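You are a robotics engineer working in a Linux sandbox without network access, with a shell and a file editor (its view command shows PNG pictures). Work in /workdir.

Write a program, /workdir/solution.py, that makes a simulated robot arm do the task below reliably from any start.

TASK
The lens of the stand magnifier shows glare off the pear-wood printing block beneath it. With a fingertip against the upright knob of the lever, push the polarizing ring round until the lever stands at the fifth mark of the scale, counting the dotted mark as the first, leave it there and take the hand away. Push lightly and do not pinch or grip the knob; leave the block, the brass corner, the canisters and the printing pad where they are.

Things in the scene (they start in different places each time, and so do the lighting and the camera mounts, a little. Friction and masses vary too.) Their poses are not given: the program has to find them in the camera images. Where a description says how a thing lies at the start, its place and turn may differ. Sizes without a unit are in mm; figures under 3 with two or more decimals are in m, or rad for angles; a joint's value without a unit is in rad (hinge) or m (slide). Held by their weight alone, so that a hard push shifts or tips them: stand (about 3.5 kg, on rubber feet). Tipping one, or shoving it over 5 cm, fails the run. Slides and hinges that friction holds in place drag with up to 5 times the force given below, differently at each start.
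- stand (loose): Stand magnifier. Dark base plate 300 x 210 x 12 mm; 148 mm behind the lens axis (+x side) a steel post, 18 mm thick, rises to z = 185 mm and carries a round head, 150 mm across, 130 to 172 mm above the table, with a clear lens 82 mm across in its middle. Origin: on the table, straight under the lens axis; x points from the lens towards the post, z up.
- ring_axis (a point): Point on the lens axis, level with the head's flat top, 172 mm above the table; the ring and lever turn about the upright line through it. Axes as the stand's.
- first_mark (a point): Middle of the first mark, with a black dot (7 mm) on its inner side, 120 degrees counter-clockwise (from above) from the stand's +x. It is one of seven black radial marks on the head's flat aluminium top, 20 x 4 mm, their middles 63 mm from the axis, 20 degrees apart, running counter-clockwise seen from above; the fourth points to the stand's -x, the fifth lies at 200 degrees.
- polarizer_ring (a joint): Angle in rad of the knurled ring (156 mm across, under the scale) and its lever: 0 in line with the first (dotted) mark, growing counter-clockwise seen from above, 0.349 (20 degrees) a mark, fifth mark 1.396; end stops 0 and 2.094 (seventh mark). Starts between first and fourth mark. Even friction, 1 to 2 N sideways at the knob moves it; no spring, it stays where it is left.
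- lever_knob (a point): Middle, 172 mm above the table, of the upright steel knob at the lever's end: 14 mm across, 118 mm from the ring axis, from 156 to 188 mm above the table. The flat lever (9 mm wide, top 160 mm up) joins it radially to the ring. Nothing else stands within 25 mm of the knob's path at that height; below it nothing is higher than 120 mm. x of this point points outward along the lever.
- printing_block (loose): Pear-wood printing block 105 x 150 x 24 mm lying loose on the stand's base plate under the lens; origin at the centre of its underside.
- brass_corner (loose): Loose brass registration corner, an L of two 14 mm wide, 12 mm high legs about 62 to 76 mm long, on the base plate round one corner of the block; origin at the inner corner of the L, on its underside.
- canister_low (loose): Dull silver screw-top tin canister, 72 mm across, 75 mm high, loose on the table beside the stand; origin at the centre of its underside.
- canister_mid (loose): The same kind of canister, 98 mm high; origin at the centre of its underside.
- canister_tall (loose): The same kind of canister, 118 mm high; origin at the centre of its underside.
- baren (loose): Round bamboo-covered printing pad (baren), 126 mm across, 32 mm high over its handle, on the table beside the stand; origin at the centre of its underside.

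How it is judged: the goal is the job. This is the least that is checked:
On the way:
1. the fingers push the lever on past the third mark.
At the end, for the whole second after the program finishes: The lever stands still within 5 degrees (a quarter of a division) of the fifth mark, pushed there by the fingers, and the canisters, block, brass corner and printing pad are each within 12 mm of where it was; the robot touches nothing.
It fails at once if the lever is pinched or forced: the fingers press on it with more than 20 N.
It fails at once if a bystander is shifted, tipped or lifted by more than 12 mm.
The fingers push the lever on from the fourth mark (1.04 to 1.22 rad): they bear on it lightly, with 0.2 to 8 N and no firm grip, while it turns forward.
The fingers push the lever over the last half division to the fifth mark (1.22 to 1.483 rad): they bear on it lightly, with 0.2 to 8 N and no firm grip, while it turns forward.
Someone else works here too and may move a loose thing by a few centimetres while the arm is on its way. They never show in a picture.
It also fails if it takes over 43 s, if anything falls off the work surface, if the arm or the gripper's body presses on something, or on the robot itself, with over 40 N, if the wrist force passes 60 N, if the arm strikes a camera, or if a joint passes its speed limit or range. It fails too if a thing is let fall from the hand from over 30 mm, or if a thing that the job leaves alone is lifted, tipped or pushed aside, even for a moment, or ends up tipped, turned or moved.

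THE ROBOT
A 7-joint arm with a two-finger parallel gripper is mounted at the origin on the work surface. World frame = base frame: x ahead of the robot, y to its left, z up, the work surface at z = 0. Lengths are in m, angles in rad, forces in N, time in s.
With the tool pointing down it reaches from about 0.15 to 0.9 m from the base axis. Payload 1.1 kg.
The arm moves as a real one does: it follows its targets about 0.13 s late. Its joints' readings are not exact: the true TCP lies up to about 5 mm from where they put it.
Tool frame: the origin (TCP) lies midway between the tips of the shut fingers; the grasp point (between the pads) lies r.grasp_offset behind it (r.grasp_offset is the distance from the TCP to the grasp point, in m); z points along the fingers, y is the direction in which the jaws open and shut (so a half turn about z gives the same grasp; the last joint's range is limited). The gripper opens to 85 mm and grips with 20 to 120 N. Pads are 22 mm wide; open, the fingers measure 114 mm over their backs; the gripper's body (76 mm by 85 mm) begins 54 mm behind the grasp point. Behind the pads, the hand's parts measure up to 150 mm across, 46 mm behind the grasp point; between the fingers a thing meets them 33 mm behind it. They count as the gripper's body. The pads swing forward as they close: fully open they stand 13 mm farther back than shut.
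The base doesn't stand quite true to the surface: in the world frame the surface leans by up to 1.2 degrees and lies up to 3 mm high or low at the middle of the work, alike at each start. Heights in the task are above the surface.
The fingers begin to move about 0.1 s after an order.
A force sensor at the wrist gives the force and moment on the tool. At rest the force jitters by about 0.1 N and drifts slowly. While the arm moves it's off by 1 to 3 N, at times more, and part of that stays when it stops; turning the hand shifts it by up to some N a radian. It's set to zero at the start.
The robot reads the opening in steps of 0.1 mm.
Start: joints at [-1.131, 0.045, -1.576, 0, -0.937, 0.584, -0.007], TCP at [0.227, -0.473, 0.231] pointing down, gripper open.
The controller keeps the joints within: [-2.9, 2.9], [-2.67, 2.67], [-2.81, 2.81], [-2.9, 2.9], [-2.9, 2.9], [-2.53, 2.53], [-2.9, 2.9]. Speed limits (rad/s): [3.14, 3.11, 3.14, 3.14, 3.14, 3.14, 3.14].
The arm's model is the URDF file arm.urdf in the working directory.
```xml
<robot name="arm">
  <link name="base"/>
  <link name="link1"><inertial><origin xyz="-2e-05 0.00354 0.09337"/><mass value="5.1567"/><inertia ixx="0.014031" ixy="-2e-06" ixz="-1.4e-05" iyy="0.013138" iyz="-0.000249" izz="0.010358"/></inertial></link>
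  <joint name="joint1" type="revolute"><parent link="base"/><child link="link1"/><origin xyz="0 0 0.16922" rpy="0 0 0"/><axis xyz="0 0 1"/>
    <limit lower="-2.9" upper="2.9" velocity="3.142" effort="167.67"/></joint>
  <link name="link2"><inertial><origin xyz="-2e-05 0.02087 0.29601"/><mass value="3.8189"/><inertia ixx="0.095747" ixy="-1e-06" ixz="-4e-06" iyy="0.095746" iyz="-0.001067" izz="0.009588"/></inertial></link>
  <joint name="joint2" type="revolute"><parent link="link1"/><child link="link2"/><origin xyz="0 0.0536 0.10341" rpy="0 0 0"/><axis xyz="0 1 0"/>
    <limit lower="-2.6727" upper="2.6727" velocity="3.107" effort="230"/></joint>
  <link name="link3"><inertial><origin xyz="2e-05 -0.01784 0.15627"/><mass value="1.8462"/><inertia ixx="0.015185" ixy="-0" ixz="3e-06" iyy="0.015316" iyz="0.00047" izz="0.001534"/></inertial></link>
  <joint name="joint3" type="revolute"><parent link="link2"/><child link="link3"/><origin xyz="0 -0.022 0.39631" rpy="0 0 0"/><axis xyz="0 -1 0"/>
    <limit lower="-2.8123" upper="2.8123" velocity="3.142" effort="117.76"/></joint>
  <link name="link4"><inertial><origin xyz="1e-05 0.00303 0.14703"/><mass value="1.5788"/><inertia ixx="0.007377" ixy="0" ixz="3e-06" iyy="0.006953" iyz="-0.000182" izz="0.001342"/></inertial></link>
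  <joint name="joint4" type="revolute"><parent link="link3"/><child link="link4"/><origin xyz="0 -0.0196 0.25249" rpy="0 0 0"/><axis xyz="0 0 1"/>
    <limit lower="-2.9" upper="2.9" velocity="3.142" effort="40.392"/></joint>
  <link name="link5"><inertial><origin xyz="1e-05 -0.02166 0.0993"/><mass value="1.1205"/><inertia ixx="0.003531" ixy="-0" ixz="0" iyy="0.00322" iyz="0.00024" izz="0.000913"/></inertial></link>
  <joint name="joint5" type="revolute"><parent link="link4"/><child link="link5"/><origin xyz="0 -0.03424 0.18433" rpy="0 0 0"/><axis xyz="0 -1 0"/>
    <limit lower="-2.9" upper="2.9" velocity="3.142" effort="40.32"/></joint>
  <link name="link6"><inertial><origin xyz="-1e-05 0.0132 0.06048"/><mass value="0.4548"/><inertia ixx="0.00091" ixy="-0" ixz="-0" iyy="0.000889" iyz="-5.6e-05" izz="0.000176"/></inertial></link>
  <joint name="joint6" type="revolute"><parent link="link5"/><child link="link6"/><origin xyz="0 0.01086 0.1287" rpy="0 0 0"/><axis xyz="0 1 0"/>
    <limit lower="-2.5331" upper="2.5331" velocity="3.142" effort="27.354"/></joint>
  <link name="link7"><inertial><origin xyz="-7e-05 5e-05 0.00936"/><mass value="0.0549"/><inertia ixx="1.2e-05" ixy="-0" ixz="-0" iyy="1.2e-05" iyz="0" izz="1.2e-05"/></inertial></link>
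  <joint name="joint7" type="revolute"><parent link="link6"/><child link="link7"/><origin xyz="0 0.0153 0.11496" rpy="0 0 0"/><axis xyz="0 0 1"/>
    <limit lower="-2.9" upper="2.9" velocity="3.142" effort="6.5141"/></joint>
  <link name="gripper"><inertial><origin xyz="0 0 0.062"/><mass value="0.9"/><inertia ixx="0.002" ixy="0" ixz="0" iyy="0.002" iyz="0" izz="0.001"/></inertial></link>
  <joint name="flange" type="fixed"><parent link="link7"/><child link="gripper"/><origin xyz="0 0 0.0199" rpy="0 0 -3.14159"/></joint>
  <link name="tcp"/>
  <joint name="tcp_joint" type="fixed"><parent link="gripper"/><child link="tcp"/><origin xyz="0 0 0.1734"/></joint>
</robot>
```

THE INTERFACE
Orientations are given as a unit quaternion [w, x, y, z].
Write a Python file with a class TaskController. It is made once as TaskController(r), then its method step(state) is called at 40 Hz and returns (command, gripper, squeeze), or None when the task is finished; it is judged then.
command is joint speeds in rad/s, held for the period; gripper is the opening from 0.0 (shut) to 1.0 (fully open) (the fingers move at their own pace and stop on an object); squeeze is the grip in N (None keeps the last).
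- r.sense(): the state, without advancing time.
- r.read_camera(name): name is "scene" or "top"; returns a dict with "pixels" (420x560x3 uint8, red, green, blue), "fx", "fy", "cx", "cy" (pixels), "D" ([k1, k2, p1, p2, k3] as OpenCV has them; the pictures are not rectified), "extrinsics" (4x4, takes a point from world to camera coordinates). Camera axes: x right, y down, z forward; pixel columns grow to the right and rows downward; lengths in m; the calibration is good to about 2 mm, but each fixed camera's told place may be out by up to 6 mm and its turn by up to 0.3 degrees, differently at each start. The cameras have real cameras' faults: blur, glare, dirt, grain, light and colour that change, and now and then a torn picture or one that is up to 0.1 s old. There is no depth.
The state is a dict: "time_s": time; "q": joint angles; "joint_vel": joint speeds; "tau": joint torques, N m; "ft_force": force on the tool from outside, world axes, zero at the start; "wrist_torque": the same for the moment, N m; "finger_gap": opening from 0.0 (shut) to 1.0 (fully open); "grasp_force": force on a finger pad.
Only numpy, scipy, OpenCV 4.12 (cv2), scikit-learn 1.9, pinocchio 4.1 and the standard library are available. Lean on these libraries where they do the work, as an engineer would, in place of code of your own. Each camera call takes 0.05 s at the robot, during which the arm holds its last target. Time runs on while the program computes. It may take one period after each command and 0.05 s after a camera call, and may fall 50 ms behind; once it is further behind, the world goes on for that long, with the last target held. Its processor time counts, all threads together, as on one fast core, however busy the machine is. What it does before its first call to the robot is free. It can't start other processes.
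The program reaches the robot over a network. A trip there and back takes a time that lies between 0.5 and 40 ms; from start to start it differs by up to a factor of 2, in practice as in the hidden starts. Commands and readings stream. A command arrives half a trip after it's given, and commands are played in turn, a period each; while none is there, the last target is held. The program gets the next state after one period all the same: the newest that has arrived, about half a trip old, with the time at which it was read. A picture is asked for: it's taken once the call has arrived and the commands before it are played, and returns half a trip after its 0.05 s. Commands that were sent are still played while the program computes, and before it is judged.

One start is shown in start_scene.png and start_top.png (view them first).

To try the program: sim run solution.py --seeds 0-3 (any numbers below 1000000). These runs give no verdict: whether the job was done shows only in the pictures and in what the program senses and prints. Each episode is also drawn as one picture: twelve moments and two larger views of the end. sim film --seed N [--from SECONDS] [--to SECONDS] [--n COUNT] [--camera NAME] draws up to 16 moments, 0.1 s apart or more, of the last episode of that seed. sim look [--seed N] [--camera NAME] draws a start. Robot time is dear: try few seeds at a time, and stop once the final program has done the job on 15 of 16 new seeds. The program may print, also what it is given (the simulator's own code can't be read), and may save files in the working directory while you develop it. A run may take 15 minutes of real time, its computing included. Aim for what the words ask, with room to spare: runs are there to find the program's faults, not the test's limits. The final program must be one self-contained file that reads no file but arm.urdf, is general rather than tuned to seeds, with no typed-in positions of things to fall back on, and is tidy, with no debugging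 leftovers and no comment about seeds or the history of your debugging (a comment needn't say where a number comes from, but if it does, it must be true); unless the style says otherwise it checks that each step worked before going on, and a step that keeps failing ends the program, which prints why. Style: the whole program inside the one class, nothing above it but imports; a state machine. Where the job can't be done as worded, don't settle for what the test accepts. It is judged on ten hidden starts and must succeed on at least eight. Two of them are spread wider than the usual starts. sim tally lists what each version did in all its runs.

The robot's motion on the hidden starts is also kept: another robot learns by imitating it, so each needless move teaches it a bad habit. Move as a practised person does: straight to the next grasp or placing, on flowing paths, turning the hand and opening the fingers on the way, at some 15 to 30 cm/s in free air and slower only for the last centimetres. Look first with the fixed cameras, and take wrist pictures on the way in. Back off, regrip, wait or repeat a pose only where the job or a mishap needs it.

View /workdir/start_scene.png

View /workdir/start_top.png

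```bash
cd /workdir; ls -la; sim --help; sim run --help; sim look --help; cat arm.urdf | head -50; nproc
```

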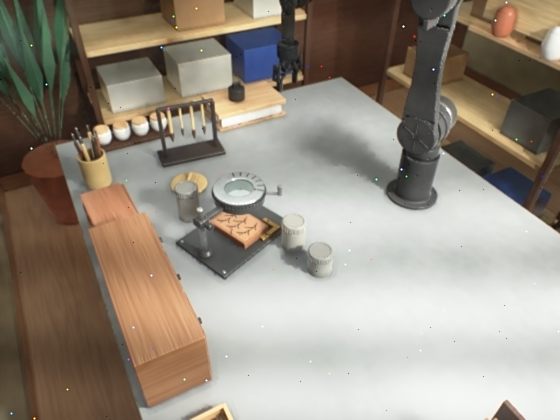

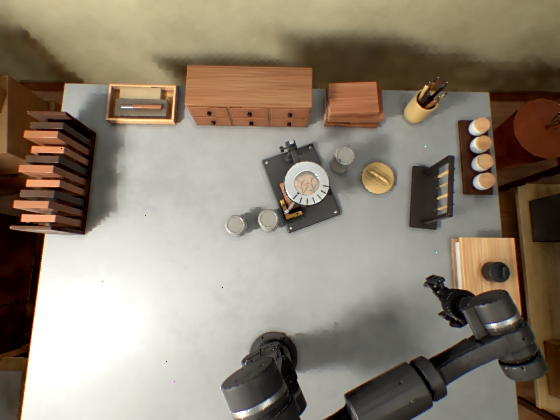

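```text
total 532
drwxr-xr-x  3 agent agent   4096 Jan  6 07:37 .
drwxr-xr-x 23 root  root    4096 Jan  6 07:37 ..
-rw-r--r--  1 agent agent   3468 Jan  1  1970 arm.urdf
drwxr-xr-x  2 agent agent   4096 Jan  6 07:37 pics
-rw-r--r--  1 agent agent 273642 Jan  1  1970 start_scene.png
-rw-r--r--  1 agent agent 252216 Jan  1  1970 start_top.png
usage: sim [-h] {run,look,film,tally} ...

positional arguments:
  {run,look,film,tally}

options:
  -h, --help            show this help message and exit
usage: sim run [-h] [--seeds SEEDS] [--film] program

positional arguments:
  program

options:
  -h, --help     show this help message and exit
  --seeds SEEDS
  --film
usage: sim look [-h] [--seed SEED] [--camera CAMERA]

options:
  -h, --help       show this help message and exit
  --seed SEED
  --camera CAMERA
<robot name="arm">
  <link name="base"/>
  <link name="link1"><inertial><origin xyz="-2e-05 0.00354 0.09337"/><mass value="5.1567"/><inertia ixx="0.014031" ixy="-2e-06" ixz="-1.4e-05" iyy="0.013138" iyz="-0.000249" izz="0.010358"/></inertial></link>
  <joint name="joint1" type="revolute"><parent link="base"/><child link="link1"/><origin xyz="0 0 0.16922" rpy="0 0 0"/><axis xyz="0 0 1"/>
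    <limit lower="-2.9" upper="2.9" velocity="3.142" effort="167.67"/></joint>
  <link name="link2"><inertial><origin xyz="-2e-05 0.02087 0.29601"/><mass value="3.8189"/><inertia ixx="0.095747" ixy="-1e-06" ixz="-4e-06" iyy="0.095746" iyz="-0.001067" izz="0.009588"/></inertial></link>
  <joint name="joint2" type="revolute"><parent link="link1"/><child link="link2"/><origin xyz="0 0.0536 0.10341" rpy="0 0 0"/><axis xyz="0 1 0"/>
    <limit lower="-2.6727" upper="2.6727" velocity="3.107" effort="230"/></joint>
  <link name="link3"><inertial><origin xyz="2e-05 -0.01784 0.15627"/><mass value="1.8462"/><inertia ixx="0.015185" ixy="-0" ixz="3e-06" iyy="0.015316" iyz="0.00047" izz="0.001534"/></inertial></link>
  <joint name="joint3" type="revolute"><parent link="link2"/><child link="link3"/><origin xyz="0 -0.022 0.39631" rpy="0 0 0"/><axis xyz="0 -1 0"/>
    <limit lower="-2.8123" upper="2.8123" velocity="3.142" effort="117.76"/></joint>
  <link name="link4"><inertial><origin xyz="1e-05 0.00303 0.14703"/><mass value="1.5788"/><inertia ixx="0.007377" ixy="0" ixz="3e-06" iyy="0.006953" iyz="-0.000182" izz="0.001342"/></inertial></link>
  <joint name="joint4" type="revolute"><parent link="link3"/><child link="link4"/><origin xyz="0 -0.0196 0.25249" rpy="0 0 0"/><axis xyz="0 0 1"/>
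    <limit lower="-2.9" upper="2.9" velocity="3.142" effort="40.392"/></joint>
  <link name="link5"><inertial><origin xyz="1e-05 -0.02166 0.0993"/><mass value="1.1205"/><inertia ixx="0.003531" ixy="-0" ixz="0" iyy="0.00322" iyz="0.00024" izz="0.000913"/></inertial></link>
  <joint name="joint5" type="revolute"><parent link="link4"/><child link="link5"/><origin xyz="0 -0.03424 0.18433" rpy="0 0 0"/><axis xyz="0 -1 0"/>
    <limit lower="-2.9" upper="2.9" velocity="3.142" effort="40.32"/></joint>
  <link name="link6"><inertial><origin xyz="-1e-05 0.0132 0.06048"/><mass value="0.4548"/><inertia ixx="0.00091" ixy="-0" ixz="-0" iyy="0.000889" iyz="-5.6e-05" izz="0.000176"/></inertial></link>
  <joint name="joint6" type="revolute"><parent link="link5"/><child link="link6"/><origin xyz="0 0.01086 0.1287" rpy="0 0 0"/><axis xyz="0 1 0"/>
    <limit lower="-2.5331" upper="2.5331" velocity="3.142" effort="27.354"/></joint>
  <link name="link7"><inertial><origin xyz="-7e-05 5e-05 0.00936"/><mass value="0.0549"/><inertia ixx="1.2e-05" ixy="-0" ixz="-0" iyy="1.2e-05" iyz="0" izz="1.2e-05"/></inertial></link>
  <joint name="joint7" type="revolute"><parent link="link6"/><child link="link7"/><origin xyz="0 0.0153 0.11496" rpy="0 0 0"/><axis xyz="0 0 1"/>
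    <limit lower="-2.9" upper="2.9" velocity="3.142" effort="6.5141"/></joint>
  <link name="gripper"><inertial><origin xyz="0 0 0.062"/><mass value="0.9"/><inertia ixx="0.002" ixy="0" ixz="0" iyy="0.002" iyz="0" izz="0.001"/></inertial></link>
  <joint name="flange" type="fixed"><parent link="link7"/><child link="gripper"/><origin xyz="0 0 0.0199" rpy="0 0 -3.14159"/></joint>
  <link name="tcp"/>
  <joint name="tcp_joint" type="fixed"><parent link="gripper"/><child link="tcp"/><origin xyz="0 0 0.1734"/></joint>
</robot>4
```

```bash
cd /workdir; mkdir -p data; cat > grab.py <<'E'
import numpy as np, pickle, time, os
class TaskController:
    def __init__(s,r):
        s.r=r; s.n=0
        print([a for a in dir(r) if not a.startswith('_')], r.grasp_offset)
    def step(s,st):
        out=[]
        for i in range(4):
            for c in ('top','scene'):
                d=s.r.read_camera(c); d['name']=c; d['t']=s.r.sense()['time_s']; out.append(d)
        k=len(os.listdir('data'))
        pickle.dump(out,open('data/g%02d.pkl'%k,'wb'))
        print(k,st,[d['t'] for d in out])
        for d in out[:2]: print({k:v for k,v in d.items() if k!='pixels'})
        return None
E
time sim run grab.py --seeds 0-1; ls data pics; sim film --help
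```

```text
seed 0: ran (1.72 s)
  peaks (forces smoothed over 0.04 s; joint_speed as a share of its limit): {'wrist_N': 0.03, 'joint_speed': 0.0}
  printed:
    ['IKError', 'grasp_offset', 'read_camera', 'sense'] 0.0187
    0 {'time_s': 0.0, 'q': array([-1.13050879e+00,  4.52113134e-02, -1.57653053e+00,  7.49050637e-05,
           -9.36927749e-01,  5.84379541e-01, -7.49058244e-03]), 'joint_vel': array([-0.00098157, -0.0004126 , -0.0008643 , -0.00050945,  0.00062726,
            0.00228419,  0.00053854]), 'tau': array([ 1.47536579e-01, -2.34574853e+01,  2.12827486e+01, -6.53826030e-01,
            1.43530812e+00,  4.67587591e-02,  9.17019679e-03]), 'ft_force': array([0., 0., 0.]), 'wrist_torque': array([-0.00332979, -0.00215383, -0.00500854]), 'grasp_force': 0.0, 'finger_gap': 1.0004215456674472} [0.05, 0.1, 0.1583, 0.2083, 0.2583, 0.3083, 0.3667, 0.4167]
    {'fx': 334.5125, 'fy': 334.5125, 'cx': 280.72499999999997, 'cy': 208.45000000000002, 'D': array([0., 0., 0., 0., 0.]), 'extrinsics': array([[-0.00737027, -0.9997332 ,  0.02189097, -0.00862363],
           [-0.98631947,  0.00366269, -0.16480439,  0.52263253],
           [ 0.16468024, -0.02280615, -0.98608331,  1.18042891],
           [ 0.        ,  0.        ,  0.        ,  1.        ]]), 'name': 'top', 't': 0.05}
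    {'fx': 468.57124999999996, 'fy': 468.57124999999996, 'cx': 279.5, 'cy': 209.5, 'D': array([0., 0., 0., 0., 0.]), 'extrinsics': array([[-0.86651565,  0.4991111 , -0.00622377,  0.42359901],
           [ 0.33432673,  0.5710817 , -0.74972751, -0.08272181],
           [-0.37064304, -0.65173139, -0.66171741,  1.60937104],
           [ 0.        ,  0.        ,  0.        ,  1.        ]]), 'name': 'scene', 't': 0.1}
seed 1: ran (1.72 s)
  peaks (forces smoothed over 0.04 s; joint_speed as a share of its limit): {'wrist_N': 0.03, 'joint_speed': 0.0}
  printed:
    ['IKError', 'grasp_offset', 'read_camera', 'sense'] 0.0187
    1 {'time_s': 0.0, 'q': array([-1.13050272e+00,  4.52168768e-02, -1.57653900e+00,  6.88624105e-05,
           -9.36926034e-01,  5.84395598e-01, -7.50258148e-03]), 'joint_vel': array([-8.31465902e-04, -3.13955641e-05,  1.09405545e-03,  3.78540392e-04,
            7.56112227e-04,  1.50504560e-03,  8.32618235e-04]), 'tau': array([ 1.48874555e-01, -2.34475294e+01,  2.12875348e+01, -6.41974744e-01,
            1.44417663e+00,  5.05824901e-02,  9.01431548e-03]), 'ft_force': array([0., 0., 0.]), 'wrist_torque': array([ 0.00494248, -0.01130816,  0.00334563]), 'grasp_force': 0.0, 'finger_gap': 1.0004215456674472} [0.05, 0.1083, 0.1583, 0.2083, 0.2667, 0.3167, 0.3667, 0.425]
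    {'fx': 334.5125, 'fy': 334.5125, 'cx': 280.72499999999997, 'cy': 208.45000000000002, 'D': array([0., 0., 0., 0., 0.]), 'extrinsics': array([[-0.0199375 , -0.99967518,  0.01587571,  0.01324009],
           [-0.98467988,  0.01688227, -0.17355263,  0.51890513],
           [ 0.17322824, -0.01909269, -0.98469663,  1.19958864],
           [ 0.        ,  0.        ,  0.        ,  1.        ]]), 'name': 'top', 't': 0.05}
    {'fx': 468.57124999999996, 'fy': 468.57124999999996, 'cx': 279.5, 'cy': 209.5, 'D': array([0., 0., 0., 0., 0.]), 'extrinsics': array([[-0.85824945,  0.51315104, -0.00915916,  0.41952999],
           [ 0.34387196,  0.56169759, -0.75249444, -0.09820033],
           [-0.38099863, -0.64897752, -0.65853491,  1.57576686],
           [ 0.        ,  0.        ,  0.        ,  1.        ]]), 'name': 'scene', 't': 0.1083}
2 run
data:
g00.pkl
g01.pkl

pics:
usage: sim film [-h] [--seed SEED] [--from START] [--to STOP] [--n N]
                [--camera CAMERA]

options:
  -h, --help       show this help message and exit
  --seed SEED
  --from START
  --to STOP
  --n N
  --camera CAMERA

real	0m4.912s
user	0m0.028s
sys	0m0.008s
```

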